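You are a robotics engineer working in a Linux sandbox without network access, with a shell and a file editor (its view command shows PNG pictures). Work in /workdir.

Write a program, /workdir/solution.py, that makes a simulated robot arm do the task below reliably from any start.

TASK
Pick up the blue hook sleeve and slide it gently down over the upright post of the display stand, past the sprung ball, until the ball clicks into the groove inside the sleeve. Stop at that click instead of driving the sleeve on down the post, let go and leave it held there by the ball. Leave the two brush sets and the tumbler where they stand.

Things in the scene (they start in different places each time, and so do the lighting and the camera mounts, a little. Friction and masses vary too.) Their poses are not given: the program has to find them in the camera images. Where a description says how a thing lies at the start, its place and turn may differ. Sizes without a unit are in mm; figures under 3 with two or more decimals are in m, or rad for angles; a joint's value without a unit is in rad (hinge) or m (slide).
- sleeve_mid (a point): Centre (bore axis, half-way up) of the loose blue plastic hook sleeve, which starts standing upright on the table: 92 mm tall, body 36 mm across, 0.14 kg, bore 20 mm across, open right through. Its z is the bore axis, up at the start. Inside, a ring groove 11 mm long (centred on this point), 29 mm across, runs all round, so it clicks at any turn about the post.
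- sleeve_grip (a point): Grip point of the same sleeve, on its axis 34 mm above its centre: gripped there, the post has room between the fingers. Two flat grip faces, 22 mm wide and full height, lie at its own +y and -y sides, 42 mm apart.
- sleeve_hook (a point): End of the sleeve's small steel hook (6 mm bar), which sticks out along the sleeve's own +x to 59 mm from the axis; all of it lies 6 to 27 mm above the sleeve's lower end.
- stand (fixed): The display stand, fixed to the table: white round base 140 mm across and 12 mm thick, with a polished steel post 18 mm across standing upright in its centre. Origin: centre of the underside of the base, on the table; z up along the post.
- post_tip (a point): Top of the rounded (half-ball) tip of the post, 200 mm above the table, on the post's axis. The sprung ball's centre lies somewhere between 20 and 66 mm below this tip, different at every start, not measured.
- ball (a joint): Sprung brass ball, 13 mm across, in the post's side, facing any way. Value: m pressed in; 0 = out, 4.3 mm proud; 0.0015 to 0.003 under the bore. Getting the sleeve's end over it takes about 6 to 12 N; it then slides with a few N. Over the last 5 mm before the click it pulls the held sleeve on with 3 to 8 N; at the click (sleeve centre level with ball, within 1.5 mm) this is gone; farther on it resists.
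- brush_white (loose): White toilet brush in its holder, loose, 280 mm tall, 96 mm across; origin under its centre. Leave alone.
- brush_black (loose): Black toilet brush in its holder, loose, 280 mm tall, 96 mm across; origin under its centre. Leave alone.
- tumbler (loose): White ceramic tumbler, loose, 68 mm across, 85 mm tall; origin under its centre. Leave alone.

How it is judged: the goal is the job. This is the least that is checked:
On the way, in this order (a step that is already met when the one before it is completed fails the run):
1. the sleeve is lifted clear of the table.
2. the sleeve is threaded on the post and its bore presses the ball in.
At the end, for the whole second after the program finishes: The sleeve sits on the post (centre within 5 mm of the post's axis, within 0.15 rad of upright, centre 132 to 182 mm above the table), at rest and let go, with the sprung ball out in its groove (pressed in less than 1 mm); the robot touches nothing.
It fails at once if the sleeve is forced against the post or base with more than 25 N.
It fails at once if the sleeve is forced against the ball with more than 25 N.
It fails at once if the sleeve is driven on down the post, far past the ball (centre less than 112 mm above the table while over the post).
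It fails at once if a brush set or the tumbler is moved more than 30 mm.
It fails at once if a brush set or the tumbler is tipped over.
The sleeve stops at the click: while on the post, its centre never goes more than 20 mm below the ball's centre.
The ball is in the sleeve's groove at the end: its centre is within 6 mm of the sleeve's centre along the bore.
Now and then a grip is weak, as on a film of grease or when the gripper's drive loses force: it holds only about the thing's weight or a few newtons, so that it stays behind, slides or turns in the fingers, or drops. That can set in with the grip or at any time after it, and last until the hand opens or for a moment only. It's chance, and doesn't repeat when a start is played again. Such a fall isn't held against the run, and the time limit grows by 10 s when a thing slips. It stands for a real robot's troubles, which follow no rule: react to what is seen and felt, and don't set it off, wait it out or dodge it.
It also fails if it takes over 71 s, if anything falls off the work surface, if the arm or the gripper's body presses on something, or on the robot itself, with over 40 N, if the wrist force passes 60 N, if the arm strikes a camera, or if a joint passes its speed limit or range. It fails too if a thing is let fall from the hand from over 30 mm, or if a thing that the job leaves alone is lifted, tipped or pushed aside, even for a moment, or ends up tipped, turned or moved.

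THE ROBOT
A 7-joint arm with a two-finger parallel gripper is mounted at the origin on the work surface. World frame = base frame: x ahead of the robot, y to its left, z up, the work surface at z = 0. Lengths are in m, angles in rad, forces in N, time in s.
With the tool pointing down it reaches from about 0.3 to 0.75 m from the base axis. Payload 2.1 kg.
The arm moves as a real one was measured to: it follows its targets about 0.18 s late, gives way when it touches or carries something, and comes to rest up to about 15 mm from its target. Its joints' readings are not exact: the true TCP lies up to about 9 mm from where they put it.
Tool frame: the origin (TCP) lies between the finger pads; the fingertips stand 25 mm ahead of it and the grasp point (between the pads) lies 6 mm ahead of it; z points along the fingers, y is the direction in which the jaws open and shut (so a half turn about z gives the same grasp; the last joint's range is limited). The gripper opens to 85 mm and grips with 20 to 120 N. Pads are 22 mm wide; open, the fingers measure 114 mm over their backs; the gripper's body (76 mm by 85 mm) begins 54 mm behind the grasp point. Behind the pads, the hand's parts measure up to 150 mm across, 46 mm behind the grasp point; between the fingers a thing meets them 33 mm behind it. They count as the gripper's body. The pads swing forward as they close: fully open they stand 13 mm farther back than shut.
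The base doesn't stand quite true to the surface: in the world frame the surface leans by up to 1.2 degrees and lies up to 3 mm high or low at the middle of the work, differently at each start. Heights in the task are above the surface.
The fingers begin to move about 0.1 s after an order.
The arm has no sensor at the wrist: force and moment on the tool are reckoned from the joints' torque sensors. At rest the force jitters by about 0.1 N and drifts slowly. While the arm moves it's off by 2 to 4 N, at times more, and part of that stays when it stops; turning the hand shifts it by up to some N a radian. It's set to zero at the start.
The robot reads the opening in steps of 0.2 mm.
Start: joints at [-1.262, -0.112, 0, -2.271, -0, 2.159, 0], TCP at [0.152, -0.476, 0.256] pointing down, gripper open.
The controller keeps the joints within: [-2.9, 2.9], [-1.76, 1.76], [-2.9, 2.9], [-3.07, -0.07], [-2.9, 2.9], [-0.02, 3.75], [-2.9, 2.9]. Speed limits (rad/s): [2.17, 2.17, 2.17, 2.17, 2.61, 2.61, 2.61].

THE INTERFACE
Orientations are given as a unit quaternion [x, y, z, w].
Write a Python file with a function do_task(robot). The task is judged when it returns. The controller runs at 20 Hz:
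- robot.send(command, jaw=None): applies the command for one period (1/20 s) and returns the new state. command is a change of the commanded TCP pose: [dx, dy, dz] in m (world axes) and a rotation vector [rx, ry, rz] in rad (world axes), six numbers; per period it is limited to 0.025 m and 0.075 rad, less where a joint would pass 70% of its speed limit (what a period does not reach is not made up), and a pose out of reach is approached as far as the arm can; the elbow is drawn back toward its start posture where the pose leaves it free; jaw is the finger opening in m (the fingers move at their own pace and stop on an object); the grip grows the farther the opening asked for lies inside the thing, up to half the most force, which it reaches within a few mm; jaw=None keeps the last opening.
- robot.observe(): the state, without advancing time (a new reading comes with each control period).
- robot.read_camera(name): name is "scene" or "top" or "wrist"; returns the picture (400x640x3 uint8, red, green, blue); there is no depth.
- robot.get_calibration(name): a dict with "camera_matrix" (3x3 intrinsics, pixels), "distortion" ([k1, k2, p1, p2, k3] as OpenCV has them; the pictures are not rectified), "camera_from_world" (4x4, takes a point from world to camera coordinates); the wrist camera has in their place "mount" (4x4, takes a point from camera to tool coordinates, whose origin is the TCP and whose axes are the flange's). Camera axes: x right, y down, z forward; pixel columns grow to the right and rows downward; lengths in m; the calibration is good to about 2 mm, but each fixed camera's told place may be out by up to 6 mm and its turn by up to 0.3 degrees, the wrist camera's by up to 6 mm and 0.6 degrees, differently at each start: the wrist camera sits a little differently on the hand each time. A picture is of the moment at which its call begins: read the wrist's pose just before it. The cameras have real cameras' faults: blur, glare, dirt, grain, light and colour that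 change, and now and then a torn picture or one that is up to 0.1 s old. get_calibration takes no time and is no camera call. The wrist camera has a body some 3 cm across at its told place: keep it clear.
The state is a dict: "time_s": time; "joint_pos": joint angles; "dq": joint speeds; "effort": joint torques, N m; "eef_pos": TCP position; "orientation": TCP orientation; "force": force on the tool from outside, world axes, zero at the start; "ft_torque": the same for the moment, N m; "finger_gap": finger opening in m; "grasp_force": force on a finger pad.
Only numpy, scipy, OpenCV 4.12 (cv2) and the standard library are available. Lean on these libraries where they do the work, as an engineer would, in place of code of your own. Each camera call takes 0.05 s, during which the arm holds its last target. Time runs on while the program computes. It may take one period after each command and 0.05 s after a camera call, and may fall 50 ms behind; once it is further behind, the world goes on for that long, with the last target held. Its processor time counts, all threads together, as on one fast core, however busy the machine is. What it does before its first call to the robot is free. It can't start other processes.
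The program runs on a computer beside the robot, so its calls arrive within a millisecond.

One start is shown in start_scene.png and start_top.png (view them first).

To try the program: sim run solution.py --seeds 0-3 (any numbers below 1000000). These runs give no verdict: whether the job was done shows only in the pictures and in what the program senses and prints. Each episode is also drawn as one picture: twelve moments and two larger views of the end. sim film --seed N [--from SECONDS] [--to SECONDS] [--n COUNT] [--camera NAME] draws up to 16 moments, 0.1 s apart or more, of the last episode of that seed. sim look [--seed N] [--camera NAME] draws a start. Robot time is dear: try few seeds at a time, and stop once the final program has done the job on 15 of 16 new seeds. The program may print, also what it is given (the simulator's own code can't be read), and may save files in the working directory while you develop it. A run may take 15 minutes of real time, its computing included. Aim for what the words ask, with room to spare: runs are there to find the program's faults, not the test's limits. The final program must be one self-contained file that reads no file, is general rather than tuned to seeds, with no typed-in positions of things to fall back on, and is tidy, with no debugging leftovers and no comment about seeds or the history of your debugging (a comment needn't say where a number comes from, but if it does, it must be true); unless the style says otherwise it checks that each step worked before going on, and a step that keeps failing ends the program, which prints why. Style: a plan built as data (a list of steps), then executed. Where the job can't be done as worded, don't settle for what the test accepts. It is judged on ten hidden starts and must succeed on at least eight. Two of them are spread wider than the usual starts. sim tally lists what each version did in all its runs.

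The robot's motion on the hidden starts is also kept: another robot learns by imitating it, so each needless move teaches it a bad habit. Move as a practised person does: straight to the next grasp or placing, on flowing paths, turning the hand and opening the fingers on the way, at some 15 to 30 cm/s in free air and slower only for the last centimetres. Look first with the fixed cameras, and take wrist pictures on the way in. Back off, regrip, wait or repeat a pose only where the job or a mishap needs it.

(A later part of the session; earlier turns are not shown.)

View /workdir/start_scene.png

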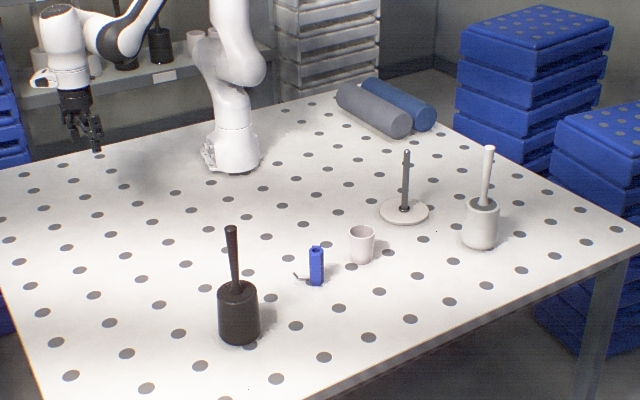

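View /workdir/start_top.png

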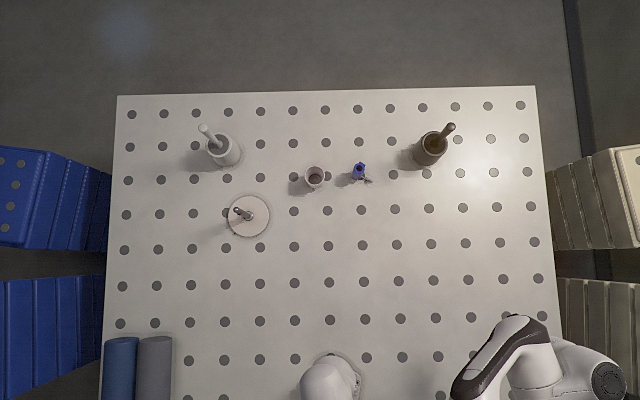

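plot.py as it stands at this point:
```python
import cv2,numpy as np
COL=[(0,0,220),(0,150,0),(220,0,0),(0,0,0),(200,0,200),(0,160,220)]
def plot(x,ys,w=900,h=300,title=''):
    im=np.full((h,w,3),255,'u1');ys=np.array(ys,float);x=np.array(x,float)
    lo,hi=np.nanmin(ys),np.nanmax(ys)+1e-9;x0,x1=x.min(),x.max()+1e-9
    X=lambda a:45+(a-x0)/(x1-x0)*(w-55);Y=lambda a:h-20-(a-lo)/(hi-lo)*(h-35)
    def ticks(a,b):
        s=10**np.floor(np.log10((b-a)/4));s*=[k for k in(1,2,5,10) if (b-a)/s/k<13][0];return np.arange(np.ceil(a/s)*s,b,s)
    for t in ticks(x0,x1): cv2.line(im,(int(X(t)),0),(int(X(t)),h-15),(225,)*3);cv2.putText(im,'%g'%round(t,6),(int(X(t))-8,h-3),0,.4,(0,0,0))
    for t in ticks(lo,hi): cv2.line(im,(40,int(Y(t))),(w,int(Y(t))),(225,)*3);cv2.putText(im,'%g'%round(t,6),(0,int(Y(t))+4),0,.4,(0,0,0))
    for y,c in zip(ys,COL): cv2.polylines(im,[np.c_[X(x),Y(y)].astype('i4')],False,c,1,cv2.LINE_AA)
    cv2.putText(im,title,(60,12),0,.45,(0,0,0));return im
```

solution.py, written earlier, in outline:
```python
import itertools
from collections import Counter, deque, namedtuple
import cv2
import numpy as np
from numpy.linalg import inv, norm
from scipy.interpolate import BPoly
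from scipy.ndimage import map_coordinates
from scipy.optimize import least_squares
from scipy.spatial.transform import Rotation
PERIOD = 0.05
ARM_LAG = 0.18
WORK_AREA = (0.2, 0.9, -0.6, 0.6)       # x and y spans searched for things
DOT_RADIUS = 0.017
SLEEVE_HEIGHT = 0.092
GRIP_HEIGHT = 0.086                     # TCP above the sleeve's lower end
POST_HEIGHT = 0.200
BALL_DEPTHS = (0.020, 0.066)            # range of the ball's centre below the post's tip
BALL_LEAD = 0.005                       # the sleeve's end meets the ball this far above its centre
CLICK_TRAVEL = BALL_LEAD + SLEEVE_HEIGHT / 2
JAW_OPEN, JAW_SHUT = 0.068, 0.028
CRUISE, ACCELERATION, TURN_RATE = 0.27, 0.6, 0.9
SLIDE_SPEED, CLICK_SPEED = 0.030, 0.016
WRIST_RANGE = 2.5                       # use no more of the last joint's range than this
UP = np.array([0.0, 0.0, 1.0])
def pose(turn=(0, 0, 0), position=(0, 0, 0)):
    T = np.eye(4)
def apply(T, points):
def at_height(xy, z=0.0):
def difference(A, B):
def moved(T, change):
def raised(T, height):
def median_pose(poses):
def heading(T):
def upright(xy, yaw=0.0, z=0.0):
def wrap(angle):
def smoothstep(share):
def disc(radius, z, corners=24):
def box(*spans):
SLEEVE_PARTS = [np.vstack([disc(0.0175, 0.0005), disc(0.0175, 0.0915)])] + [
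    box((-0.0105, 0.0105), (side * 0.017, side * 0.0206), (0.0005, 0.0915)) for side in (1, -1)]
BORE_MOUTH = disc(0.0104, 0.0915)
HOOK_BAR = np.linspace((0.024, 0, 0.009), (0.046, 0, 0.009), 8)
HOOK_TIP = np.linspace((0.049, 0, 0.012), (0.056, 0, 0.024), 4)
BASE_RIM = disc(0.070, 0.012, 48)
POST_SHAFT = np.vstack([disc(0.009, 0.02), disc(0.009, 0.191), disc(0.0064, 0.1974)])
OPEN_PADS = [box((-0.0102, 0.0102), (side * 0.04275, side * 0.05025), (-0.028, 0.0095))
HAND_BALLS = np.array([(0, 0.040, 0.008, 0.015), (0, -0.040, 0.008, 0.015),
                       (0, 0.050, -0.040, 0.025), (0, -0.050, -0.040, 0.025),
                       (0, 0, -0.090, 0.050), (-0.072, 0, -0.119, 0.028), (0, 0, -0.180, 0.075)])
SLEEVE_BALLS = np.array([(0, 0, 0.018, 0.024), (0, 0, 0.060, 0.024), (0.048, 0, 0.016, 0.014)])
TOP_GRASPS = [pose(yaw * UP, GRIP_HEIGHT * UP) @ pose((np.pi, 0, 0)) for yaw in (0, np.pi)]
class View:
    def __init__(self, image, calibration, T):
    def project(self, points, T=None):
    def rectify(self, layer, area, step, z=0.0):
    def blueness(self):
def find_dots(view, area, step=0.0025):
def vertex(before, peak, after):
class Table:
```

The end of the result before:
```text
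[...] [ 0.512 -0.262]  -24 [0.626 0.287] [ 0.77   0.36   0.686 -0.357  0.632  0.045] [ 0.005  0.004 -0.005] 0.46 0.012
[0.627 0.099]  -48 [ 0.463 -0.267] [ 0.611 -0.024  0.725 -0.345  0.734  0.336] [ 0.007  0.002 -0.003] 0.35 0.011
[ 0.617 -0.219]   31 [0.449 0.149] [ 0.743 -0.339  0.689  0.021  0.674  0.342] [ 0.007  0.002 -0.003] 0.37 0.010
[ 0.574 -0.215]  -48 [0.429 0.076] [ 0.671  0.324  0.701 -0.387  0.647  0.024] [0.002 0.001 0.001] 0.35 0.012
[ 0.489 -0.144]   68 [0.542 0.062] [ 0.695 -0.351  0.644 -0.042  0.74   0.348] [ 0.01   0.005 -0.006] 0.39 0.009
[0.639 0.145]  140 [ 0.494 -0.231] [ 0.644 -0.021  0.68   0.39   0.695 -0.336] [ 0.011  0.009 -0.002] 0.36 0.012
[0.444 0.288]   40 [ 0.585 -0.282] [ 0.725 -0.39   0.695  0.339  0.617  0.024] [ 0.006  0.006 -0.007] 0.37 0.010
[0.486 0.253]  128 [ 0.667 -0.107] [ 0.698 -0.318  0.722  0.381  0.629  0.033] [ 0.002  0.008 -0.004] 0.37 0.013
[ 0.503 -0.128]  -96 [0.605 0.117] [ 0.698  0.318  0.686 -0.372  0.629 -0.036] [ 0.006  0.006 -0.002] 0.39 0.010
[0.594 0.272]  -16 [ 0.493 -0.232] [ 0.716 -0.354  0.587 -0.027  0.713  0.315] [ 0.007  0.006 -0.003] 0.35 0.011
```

```bash
cd /workdir; cat > an.py <<'E'
import pickle,glob,sys
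from solution import *
from plot import plot
fs=sorted(glob.glob('data/r_*.pkl'),key=lambda f:__import__('os').path.getmtime(f))
a=sys.argv[1:]
fs=fs[-int(a[0]):] if len(a[0])<3 else ['data/r_%s.pkl'%x for x in a]
cols=[]
for f in fs:
    L=pickle.load(open(f,'rb'));S=L['steps'];g=lambda k:np.array([k(s) for s in S])
    t=g(lambda s:s['t']);p=g(lambda s:s['hand'][:3,3]);v=norm(np.gradient(p,t,axis=0),axis=1);lag=g(lambda s:s['lag']);F=g(lambda s:s['state']['force'])
    H=[s for s in S if s['held'] is not None];w=1920//max(len(fs),2)
    ims=[plot(t,[v*1e3,p[:,2]*1e3,g(lambda s:s['state']['finger_gap'])*1e3,g(lambda s:s['state']['grasp_force'])],w,220,f+' speed,z,gap,grip'),plot(t,(lag[:,:3].T*1e3).clip(-12,12),w,220,'lag'),plot(t,np.degrees(lag[:,3:].T).clip(-3,3),w,180,'rot lag')]
    if H:
        d=np.array([difference(s['held'],H[0]['held']) for s in H]);print(f,'held',H[0]['held'][:3,3].round(4),H[-1]['held'][:3,3].round(4),'stand moved',((S[-1]['stand']-S[0]['stand'])*1e3).round(1))
        ims.append(plot([s['t'] for s in H],np.c_[d[:,:3]*1e3,np.degrees(d[:,3:5]),[s['sup']*3 for s in H]].T,w,220,'held xyz rx ry sup*3'))
        I=[s for s in H if s['ph'] in('thread','slide','let_go')] or H
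        dep=[200-(s['hand']@H[-1]['held'])[2,3]*1e3 for s in I]
        ims.append(plot(dep,np.array([[*s['state']['force'],-s['lag'][2]*1e3] for s in I]).T,w,300,'F xyz, lag v depth'))
        ims.append(plot(dep,np.array([((s['hand']@s['held'])[:2,3]-s['stand'])*1e3 for s in I]).T,w,160,'lateral v depth'))
    im=np.vstack(ims);cols.append(np.vstack([im,np.full((1300-len(im),w,3),255,'u1')]))
cv2.imwrite('pics/a.png',np.hstack(cols))
E
cat solution.py hook.py > dev.py; sim run dev.py --seeds 1-3; python an.py 3
```

View /workdir/pics/a.png

```text
seed 1: ran (17.87 s, 0.17 s of it while the program computed)
  peaks (forces smoothed over 0.04 s; joint_speed as a share of its limit): {'wrist_N': 7.12, 'joint_speed': 0.44}
  printed:
    sleeve left with its centre 156 mm above the table 0.81286067 [ -1.80732681   0.74076577   0.36603829   4.25090249  17.48805612
     -50.03898648]
    r_217181698 reach@0.57 grip@5.97 carry@6.32 thread@9.47 slide@12.12 let_go@15.32 withdraw@15.72 ball 0.03883148160514838
seed 2: ran (16.72 s, 0.12 s of it while the program computed)
  peaks (forces smoothed over 0.04 s; joint_speed as a share of its limit): {'wrist_N': 7.12, 'joint_speed': 0.33}
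  printed:
    sleeve left with its centre 137 mm above the table 0.7196472 [ -1.05593638  -0.18025611   1.93018509   0.40972037  12.88898061
     -31.84608291]
    r_217173051 reach@0.53 grip@4.17 carry@4.53 thread@7.03 slide@10.18 let_go@14.07 withdraw@14.47 ball 0.058599997721187014
seed 3: ran (15.36 s, 0.21 s of it while the program computed)
  peaks (forces smoothed over 0.04 s; joint_speed as a share of its limit): {'wrist_N': 7.6, 'joint_speed': 0.37}
  printed:
    sleeve left with its centre 155 mm above the table 0.77335745 [-0.8151531   0.4019491   0.45265297 -1.27779728  1.40806096 30.08686245]
    r_217165020 reach@0.61 grip@5.76 carry@6.11 thread@8.41 slide@9.66 let_go@12.81 withdraw@13.21 ball 0.040781784611673644
seed 1 drawn, picture: /workdir/pics/film_22_1.png
seed 2 drawn, picture: /workdir/pics/film_22_2.png
seed 3 drawn, picture: /workdir/pics/film_22_3.png
3 run
data/r_217165020.pkl held [0.0006 0.0001 0.0889] [ 0.0005 -0.0002  0.0887] stand moved [-0.3  0.2]
data/r_217173051.pkl held [-0.0015 -0.0006  0.0879] [-0.0017 -0.0006  0.0875] stand moved [0.7 0.4]
data/r_217181698.pkl held [-0.0001 -0.0006  0.0894] [-0.0004 -0.0008  0.0892] stand moved [0.2 1. ]
```

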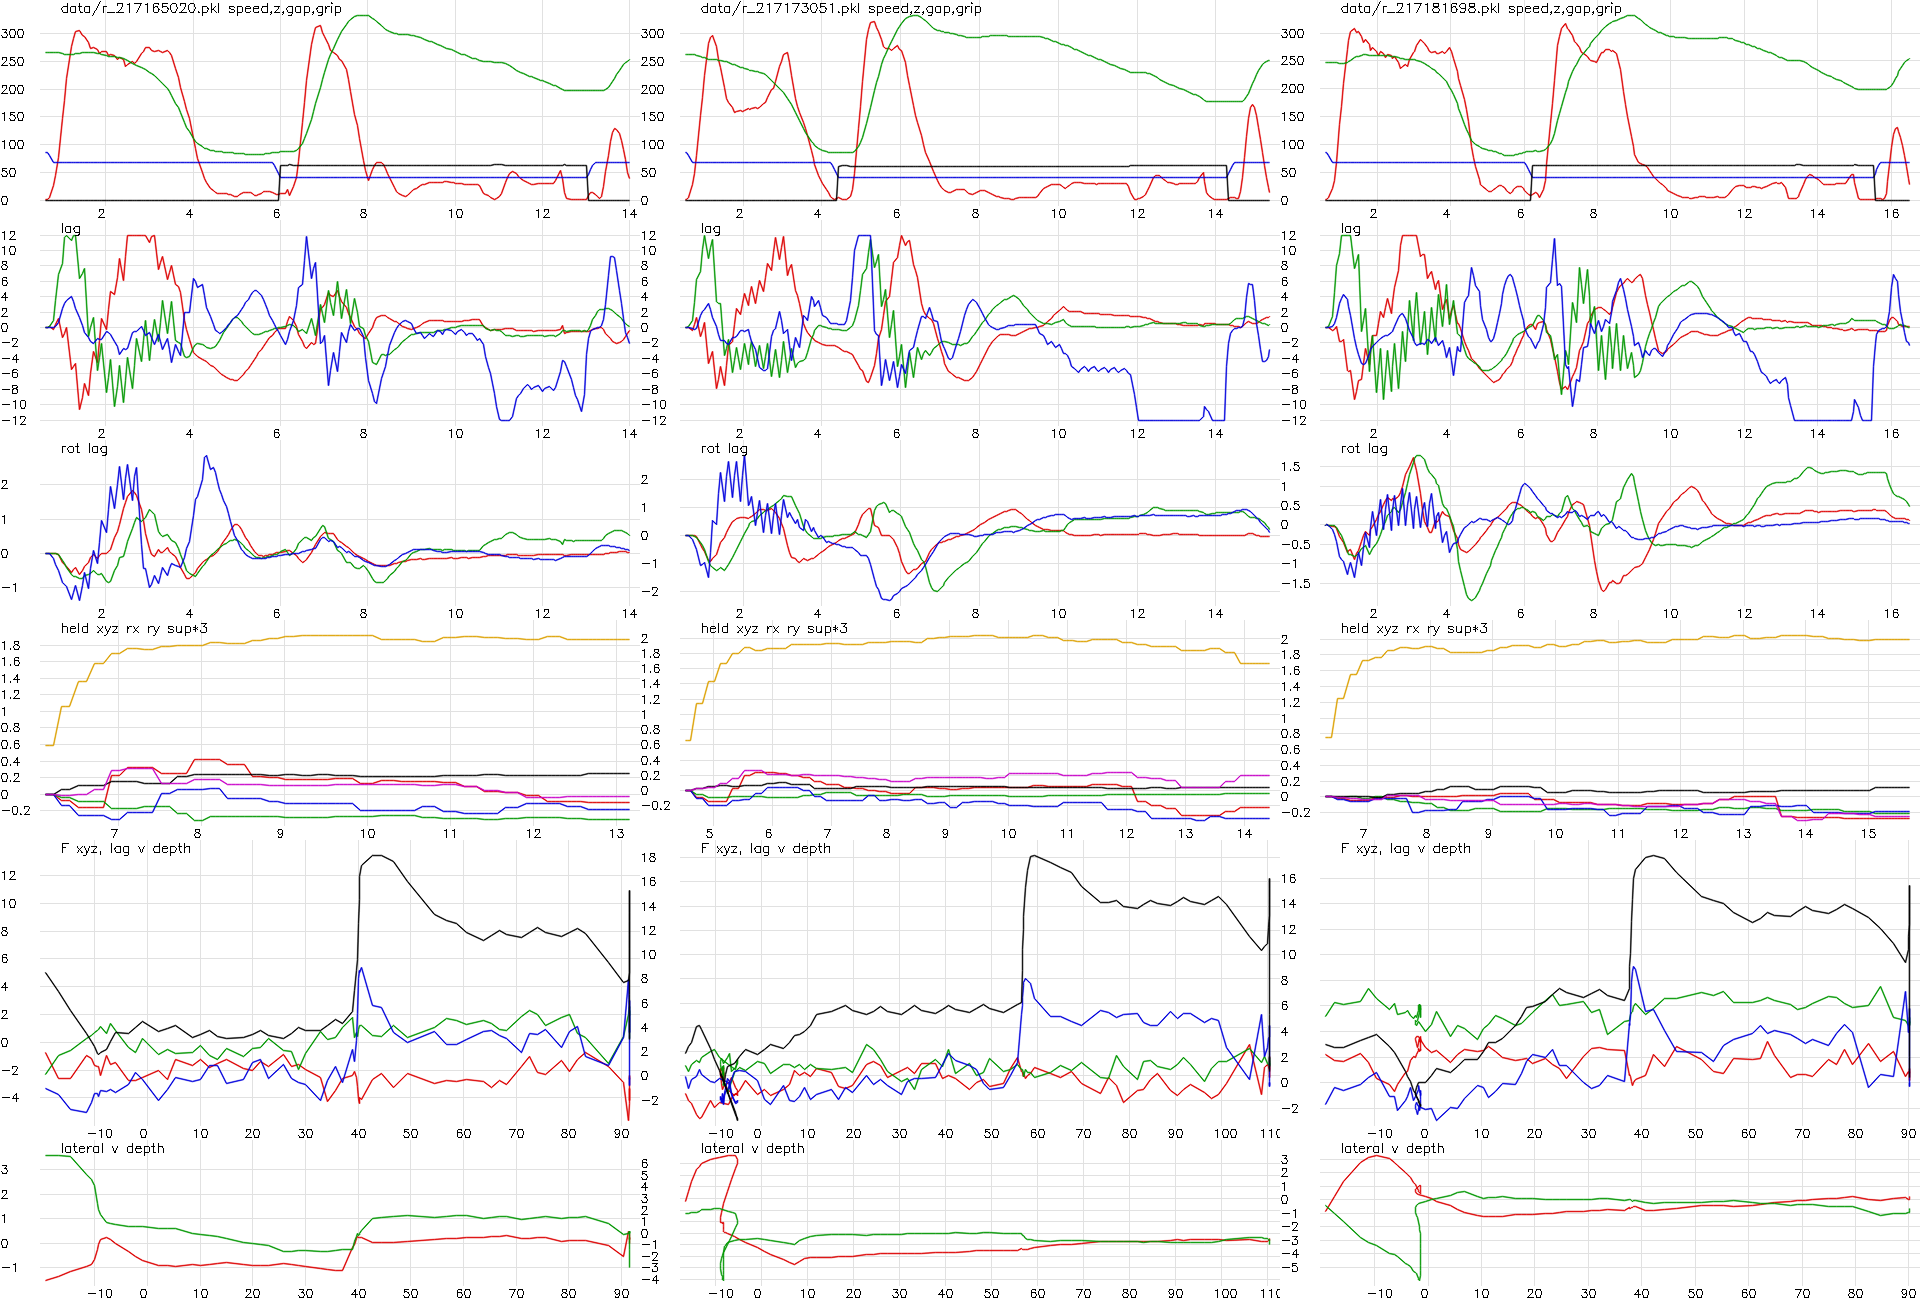

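```bash
cd /workdir; cat > kin.py <<'E'
import numpy as np
from scipy.spatial.transform import Rotation
DH=[(0,.333,0),(0,0,-np.pi/2),(0,.316,np.pi/2),(.0825,0,np.pi/2),(-.0825,.384,-np.pi/2),(0,0,np.pi/2),(.088,0,np.pi/2)]
def frames(q):
    T=np.eye(4);out=[]
    for (a,d,al),t in zip(DH,q):
        ca,sa,c,s=np.cos(al),np.sin(al),np.cos(t),np.sin(t)
        T=T@np.array([[c,-s,0,a],[s*ca,c*ca,-sa,-sa*d],[s*sa,c*sa,ca,ca*d],[0,0,0,1]]);out.append(T)
    return out
E
cat > t14.py <<'E'
import pickle,glob
from solution import *
from kin import *
from plot import plot
np.set_printoptions(precision=4,suppress=True,linewidth=200)
E=[pickle.load(open(f,'rb')) for f in sorted(glob.glob('data/e_*.pkl'))]
tool=lambda s:pose(Rotation.from_quat(s['orientation']).as_rotvec(),s['eef_pos'])
s=E[0]['log'][50][2];X=inv(frames(s['joint_pos'])[-1])@tool(s);print(X)
def jac(q):
    F=frames(q);p=(F[-1]@X)[:3,3];return np.array([np.r_[np.cross(f[:3,2],p-f[:3,3]),f[:3,2]] for f in F]).T
cols=[]
for e in E:
    L=[l for l in e['log'] if l[0]!='insert'];t=np.array([s['time_s'] for _,_,s in L]);q=np.array([s['joint_pos'] for _,_,s in L])
    qc=[]
    for _,T,s in L:
        x=s['joint_pos'].copy()
        for _ in range(4):
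            J=jac(x);x[[0,1,3,4,5,6]]+=np.linalg.solve(J[:,[0,1,3,4,5,6]],difference(T,frames(x)[-1]@X))
        qc.append(x)
    qc=np.array(qc);v=np.gradient(q,t,axis=0)
    cols.append(np.vstack([plot(t,[(np.interp(t-.18,t,qc[:,j])-q[:,j])*1e3,v[:,j]*30],640,190,'joint %d err mrad, 30*v'%(j+1)) for j in(0,1,3,4,5,6)]+[plot(t,[q[:,2]],640,130,'q3')]))
cv2.imwrite('pics/a.png',np.hstack(cols))
E
python t14.py
```

View /workdir/pics/a.png

```text
[[ 1.      0.      0.      0.    ]
 [-0.      1.     -0.     -0.    ]
 [-0.      0.      1.      0.2554]
 [ 0.      0.      0.      1.    ]]
```

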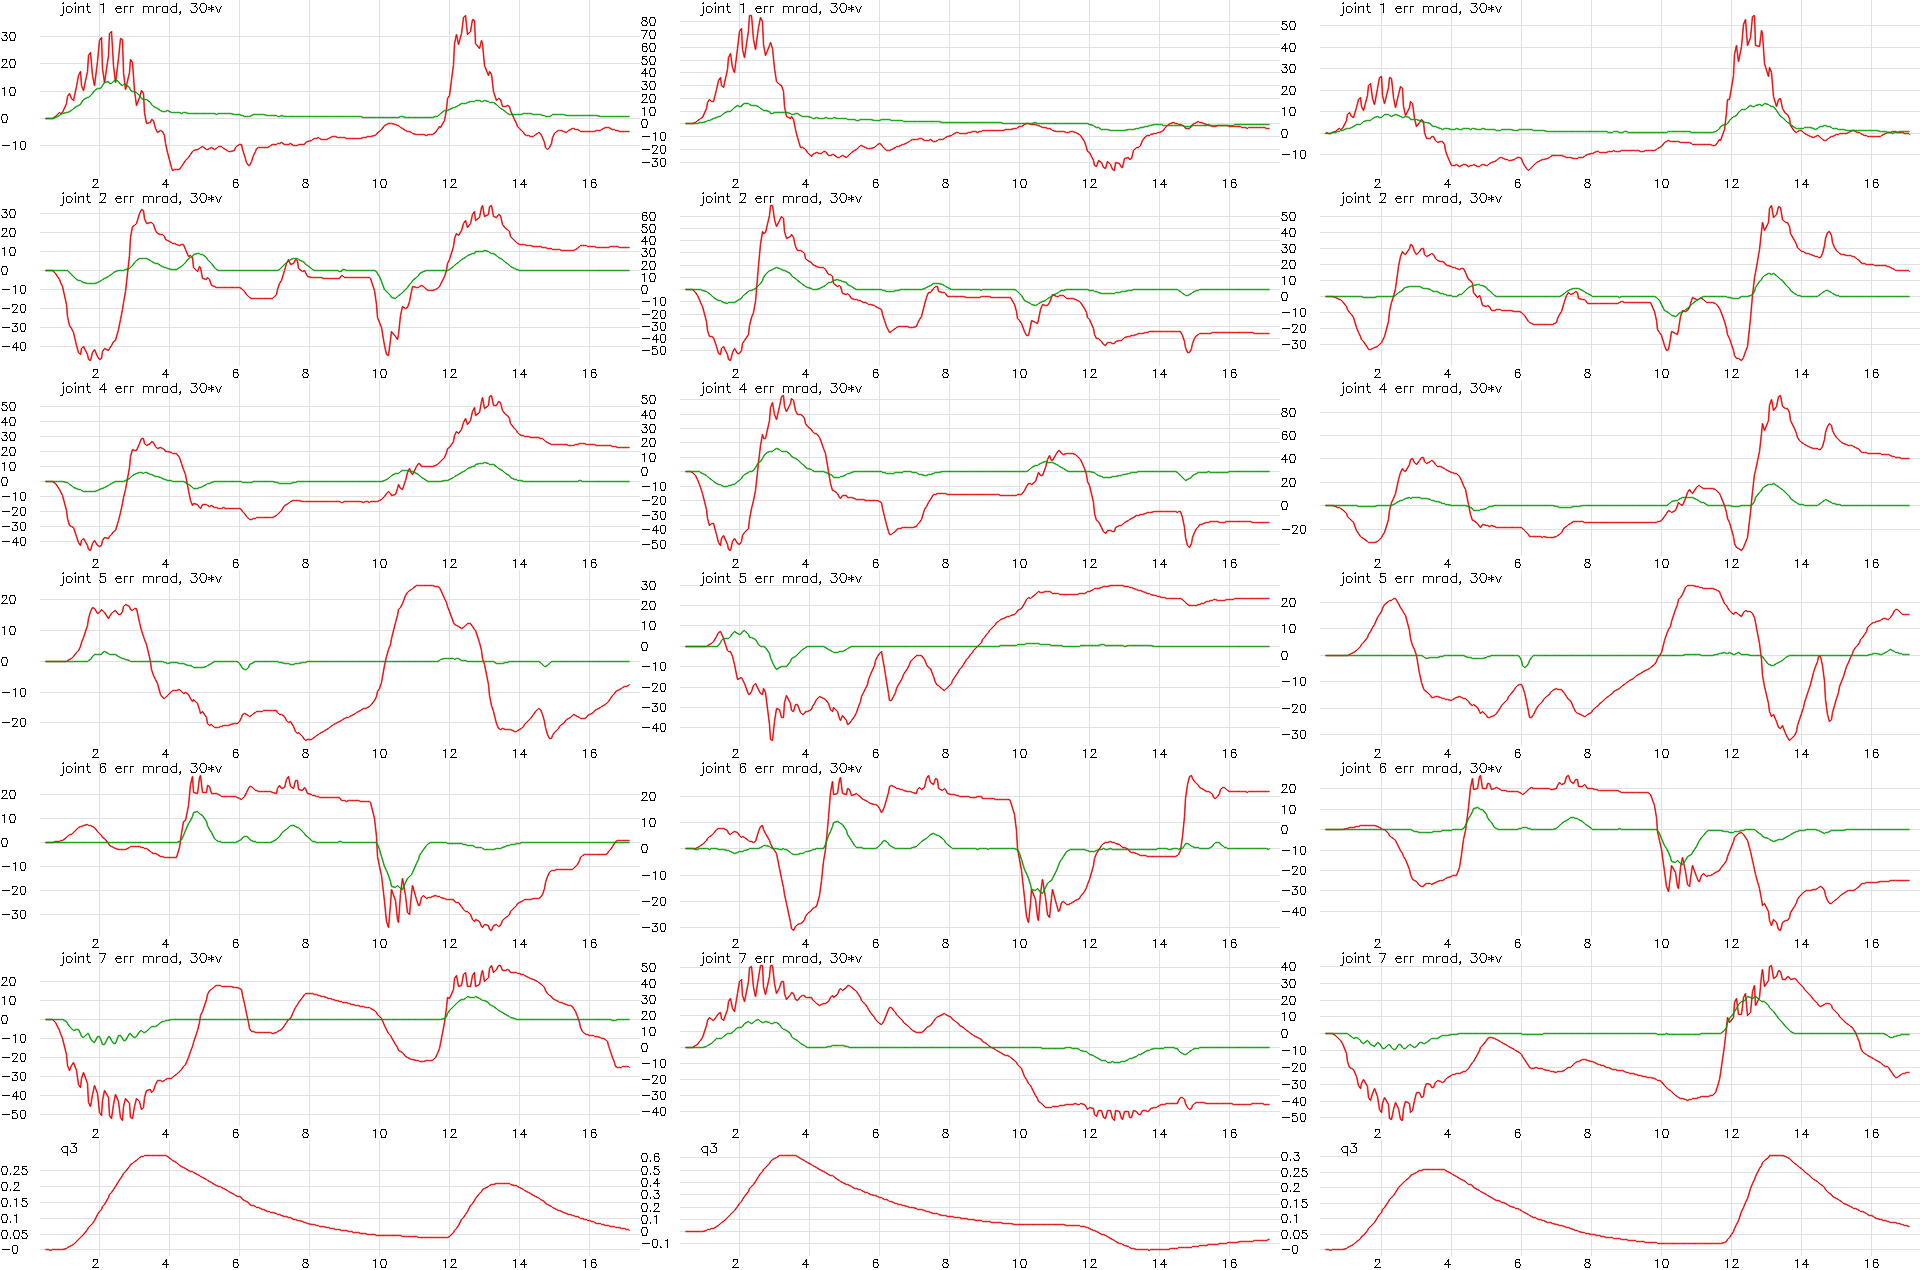

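```bash
cd /workdir; cat > armsim.py <<'E'
import pickle,glob
import numpy as np
from solution import pose,difference,moved
from kin import *
X=pose(position=(0,0,.2554))
Q0=np.array([-1.262,-.112,0,-2.271,0,2.159,0])
def fk(q): return frames(q)[-1]@X
def jac(q):
    F=frames(q);p=(F[-1]@X)[:3,3];return np.array([np.r_[np.cross(f[:3,2],p-f[:3,3]),f[:3,2]] for f in F]).T
def ik(q,T,rate=.02):
    J=jac(q);q=q+(np.eye(7)-np.linalg.pinv(J)@J)@(Q0-q)*rate
    for _ in range(3): q=q+np.linalg.pinv(jac(q))@difference(T,fk(q))
    return q
def advance(q,v,u,P,dt):
    w,z,b=P[:7],P[7:14],P[14:21]
    v=(v+dt*w*w*(u-q))/(1+dt*2*z*w);v=np.sign(v)*np.maximum(abs(v)-dt*w*w*b/(1+dt*2*z*w),0)
    return q+dt*v,v
if __name__=='__main__':
    from scipy.optimize import least_squares
    np.set_printoptions(precision=3,suppress=True,linewidth=200)
    E=[pickle.load(open(f,'rb')) for f in sorted(glob.glob('data/e_*.pkl'))]
    best=None
    for rate in(.015,.02,.025,.03):
        D=[]
        for e in E:
            L=[l for l in e['log'] if l[0]!='insert'];t=np.array([s['time_s'] for _,_,s in L]);q=np.array([s['joint_pos'] for _,_,s in L])
            x=q[0];qc=[]
            for _,T,s in L: x=ik(x,T,rate);qc.append(x)
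            D.append((t,q,np.array(qc)))
        r=np.mean([np.std(q[:,2]-np.interp(t-.2,t,qc[:,2])) for t,q,qc in D]);print(rate,r)
        if best is None or r<best[0]: best=(r,D)
    D=best[1];dt=.0125;tt=np.arange(.4,17,dt)
    def res(P):
        U=np.array([[np.interp(tt-P[21],np.c_[t-.05,t-.01].ravel(),np.repeat(qc[:,j],2)) for j in range(7)] for t,q,qc in D]).transpose(2,0,1)
        q=np.array([d[1][0] for d in D]);v=q*0;o=[]
        for u in U: q,v=advance(q,v,u,P,dt);o.append(q)
        o=np.array(o);R=[]
        for k,(t,q,_) in enumerate(D):
            m=t<16.9;d=np.array([np.interp(t[m],tt,o[:,k,j]) for j in range(7)]).T-q[m]
            R.append(np.einsum('nij,nj->ni',JJ[k][m],d)*[1,1,1,.2,.2,.2])
        return np.vstack(R).ravel()*1e3
    JJ=[np.array([jac(x) for x in d[1]]) for d in D]
    f=least_squares(res,np.r_[[10.]*7,[.7]*7,[.015]*7,.06],bounds=(np.r_[[3]*7,[.2]*7,[0]*7,0],np.r_[[40]*7,[4]*7,[.06]*7,.2]),x_scale=np.r_[[10.]*7,[.7]*7,[.015]*7,.06],diff_step=1e-2,max_nfev=25)
    print(f.x[:21].reshape(3,7),f.x[21],f.fun.reshape(-1,6).std(0));np.save('P.npy',f.x)
E
OMP_NUM_THREADS=1 python armsim.py
```

```text
0.015 0.1815645973941655
0.02 0.18173854806607861
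0.025 0.18281532369395778
0.03 0.18410238622359051
[[ 8.965 11.092  7.453  5.543  6.696  6.569  6.555]
 [ 1.034  1.143  0.753  0.636  0.692  0.973  0.782]
 [ 0.003  0.024  0.     0.009  0.026  0.009  0.02 ]] 3.162810219688811e-07 [4.434 4.899 8.597 3.148 3.357 1.981]
```

```bash
cd /workdir; cat > t15.py <<'E'
from armsim import *
np.set_printoptions(precision=3,suppress=True,linewidth=200)
e=pickle.load(open(sorted(glob.glob('data/e_*.pkl'))[0],'rb'))
L=e['log'];x=L[0][2]['joint_pos']
for i,(_,T,s) in enumerate(L[:260]):
    x=ik(x,T,.02)
    if i%15==0: print(i,x,L[i+3][2]['joint_pos'])
E
python t15.py
```

```text
0 [-1.262 -0.112  0.    -2.27   0.     2.159 -0.   ] [-1.262 -0.112 -0.    -2.27   0.     2.159  0.   ]
15 [-1.197 -0.206  0.047 -2.37   0.012  2.166 -0.119] [-1.192 -0.161  0.043 -2.327 -0.     2.159 -0.079]
30 [-0.9   -0.367  0.214 -2.515  0.091  2.155 -0.465] [-0.873 -0.325  0.19  -2.482  0.051  2.159 -0.395]
45 [-0.644 -0.233  0.392 -2.372  0.106  2.154 -0.736] [-0.542 -0.255  0.297 -2.402  0.07   2.159 -0.669]
60 [-0.612 -0.168  0.444 -2.305  0.086  2.151 -0.796] [-0.431 -0.172  0.274 -2.324  0.063  2.159 -0.742]
75 [-0.632  0.013  0.478 -2.417 -0.009  2.428 -0.724] [-0.37   0.018  0.216 -2.4    0.016  2.406 -0.742]
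90 [-0.655  0.027  0.5   -2.421 -0.021  2.445 -0.716] [-0.321  0.034  0.167 -2.403  0.013  2.427 -0.742]
105 [-0.681  0.021  0.507 -2.435 -0.04   2.47  -0.74 ] [-0.291  0.034  0.122 -2.41  -0.011  2.449 -0.742]
120 [-0.688  0.141  0.502 -2.448 -0.155  2.584 -0.658] [-0.266  0.119  0.092 -2.438 -0.026  2.564 -0.742]
135 [-0.704  0.182  0.51  -2.448 -0.205  2.615 -0.622] [-0.244  0.162  0.069 -2.438 -0.031  2.606 -0.742]
150 [-0.722  0.184  0.528 -2.448 -0.212  2.614 -0.617] [-0.228  0.161  0.054 -2.438 -0.031  2.608 -0.742]
165 [-0.759  0.053  0.583 -2.44  -0.072  2.499 -0.717] [-0.217  0.083  0.045 -2.433 -0.031  2.53  -0.742]
180 [-0.721 -0.254  0.52  -2.242  0.124  2.035 -0.867] [-0.204 -0.211  0.04  -2.255 -0.031  2.066 -0.742]
195 [-0.675 -0.234  0.534 -2.201  0.116  2.01  -0.796] [-0.159 -0.209  0.055 -2.226 -0.02   2.039 -0.708]
210 [-0.529  0.066  0.755 -1.912 -0.055  1.962 -0.336] [ 0.014  0.014  0.194 -1.97  -0.013  1.999 -0.39 ]
225 [-0.366  0.275  0.767 -1.7   -0.2    1.895 -0.129] [ 0.132  0.196  0.199 -1.736 -0.023  1.935 -0.254]
240 [-0.351  0.269  0.738 -1.703 -0.21   1.902 -0.139] [ 0.172  0.196  0.147 -1.733 -0.03   1.933 -0.254]
255 [-0.341  0.266  0.721 -1.704 -0.212  1.906 -0.145] [ 0.203  0.196  0.108 -1.732 -0.035  1.933 -0.254]
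```

```bash
cd /workdir; sed -i 's/@(Q0-q)\*rate/@((Q0-q)*np.eye(7)[2])*rate/; s/for rate in(.015,.02,.025,.03)/for rate in(.03,.035,.04,.045,.05,.06)/' armsim.py; OMP_NUM_THREADS=1 python armsim.py
```

```text
0.03 0.01714597903604467
0.035 0.008760316114633467
0.04 0.009850053314228856
0.045 0.01667375185896207
0.05 0.0237653424923767
0.06 0.03644127646477167
[[15.432  7.882 12.459 10.916 12.737  9.73  18.167]
 [ 1.037  0.671  0.717  1.018  0.691  1.041  1.291]
 [ 0.001  0.005  0.002  0.006  0.019  0.004  0.022]] 0.08748887931058882 [3.24  2.534 2.794 1.219 1.7   0.851]
```

```bash
cd /workdir; python - <<'E'
s=open('armsim.py').read()
s=s[:s.index('def advance')].replace('rate=.02','rate=.037')+'''
def mats(q):
    F=frames(q);M=np.zeros((7,7))
    pts=[(2,3.2,(.03,.04,-.07)),(3,3.6,(-.05,.1,.03)),(4,1.2,(-.01,.04,-.04)),(5,1.7,(.06,0,0)),(6,1.9,(0,0,.13)),(1,.65,(0,-.03,0))]
    for k,m,c in pts:
        p=F[k][:3,:3]@c+F[k][:3,3];J=np.array([np.cross(f[:3,2],p-f[:3,3])*(i<=k) for i,f in enumerate(F)]).T;W=np.array([f[:3,2]*(i<=k) for i,f in enumerate(F)]).T
        M+=m*J.T@J+.005*m*W.T@W
    p=(F[-1]@pose(position=(0,0,.107)))[:3,3];J=np.array([np.r_[np.cross(f[:3,2],p-f[:3,3]),f[:3,2]] for f in F]).T
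    return np.array([M,J[:3].T@J[:3],J[3:].T@J[3:]])
KQ=np.diag([40,30,50,25,35,25,10.]);DQ=np.diag([4,6,5,5,3,2,1.])
def build(m,P):
    m=np.moveaxis(m,-3,0)
    return m[0]*P[0]+P[1]*np.eye(7),P[2]*m[1]+P[3]*m[2]+P[4]*KQ,P[5]*m[1]+P[6]*m[2]+P[7]*DQ
def advance(q,v,u,M,K,D,P,dt):
    A=M+dt*D+dt*dt*K;b=(M@v[...,None]+dt*K@(u-q)[...,None]);w=v
    for _ in range(3): w=np.linalg.solve(A+dt*np.eye(7)*(P[8:15]/(abs(w)+.002))[...,None,:],b)[...,0]
    return q+dt*w,w
if __name__=='__main__':
    from scipy.optimize import least_squares
    np.set_printoptions(precision=3,suppress=True,linewidth=200)
    E=[pickle.load(open(f,'rb')) for f in sorted(glob.glob('data/e_*.pkl'))]
    D=[]
    for e in E:
        L=[l for l in e['log'] if l[0]!='insert'];t=np.array([s['time_s'] for _,_,s in L]);q=np.array([s['joint_pos'] for _,_,s in L])
        x=q[0];qc=[]
        for _,T,s in L: x=ik(x,T);qc.append(x)
        D.append((t,q,np.array(qc)))
    dt=.025;tt=np.arange(.4,17,dt)
    MM=np.array([[mats(q[min(np.searchsorted(t,x),len(t)-1)]) for t,q,_ in D] for x in tt])
    def res(P):
        U=np.array([[np.interp(tt-P[15],np.c_[t-.05,t-.025].ravel(),np.repeat(qc[:,j],2)) for j in range(7)] for t,q,qc in D]).transpose(2,0,1)
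        q=np.array([d[1][0] for d in D]);v=q*0;o=[]
        for u,M,K,Dm in zip(U,*build(MM,P)): q,v=advance(q,v,u,M,K,Dm,P,dt);o.append(q)
        o=np.array(o);R=[]
        for k,(t,q,_) in enumerate(D):
            m=t<16.9;d=np.array([difference(fk(a),fk(b)) for a,b in zip(np.array([np.interp(t[m][::2],tt,o[:,k,j]) for j in range(7)]).T,q[m][::2])])
            d[:,2]-=.002*(t[m][::2]>10)
            R.append(d*[1,1,1,.2,.2,.2])
        return np.vstack(R).ravel()*1e3
    x0=np.r_[1,.1,600,15,1,50,2,1,[1.]*4,[.7]*3,.06]
    f=least_squares(res,x0,bounds=(0,np.inf),x_scale=x0,diff_step=2e-2,max_nfev=15)
    print(f.x,f.fun.reshape(-1,6).std(0));np.save('P.npy',f.x)
'''
open('armsim.py','w').write(s)
E
time OMP_NUM_THREADS=1 python armsim.py
```

```text
[  1.846   0.018 863.718  26.1     1.811  78.469   3.22    1.579   0.264   2.368   0.33    3.243   2.17    0.942   1.252   0.114] [1.031 1.452 1.043 0.542 0.582 0.625]

real	0m55.992s
user	0m55.006s
sys	0m0.917s
```

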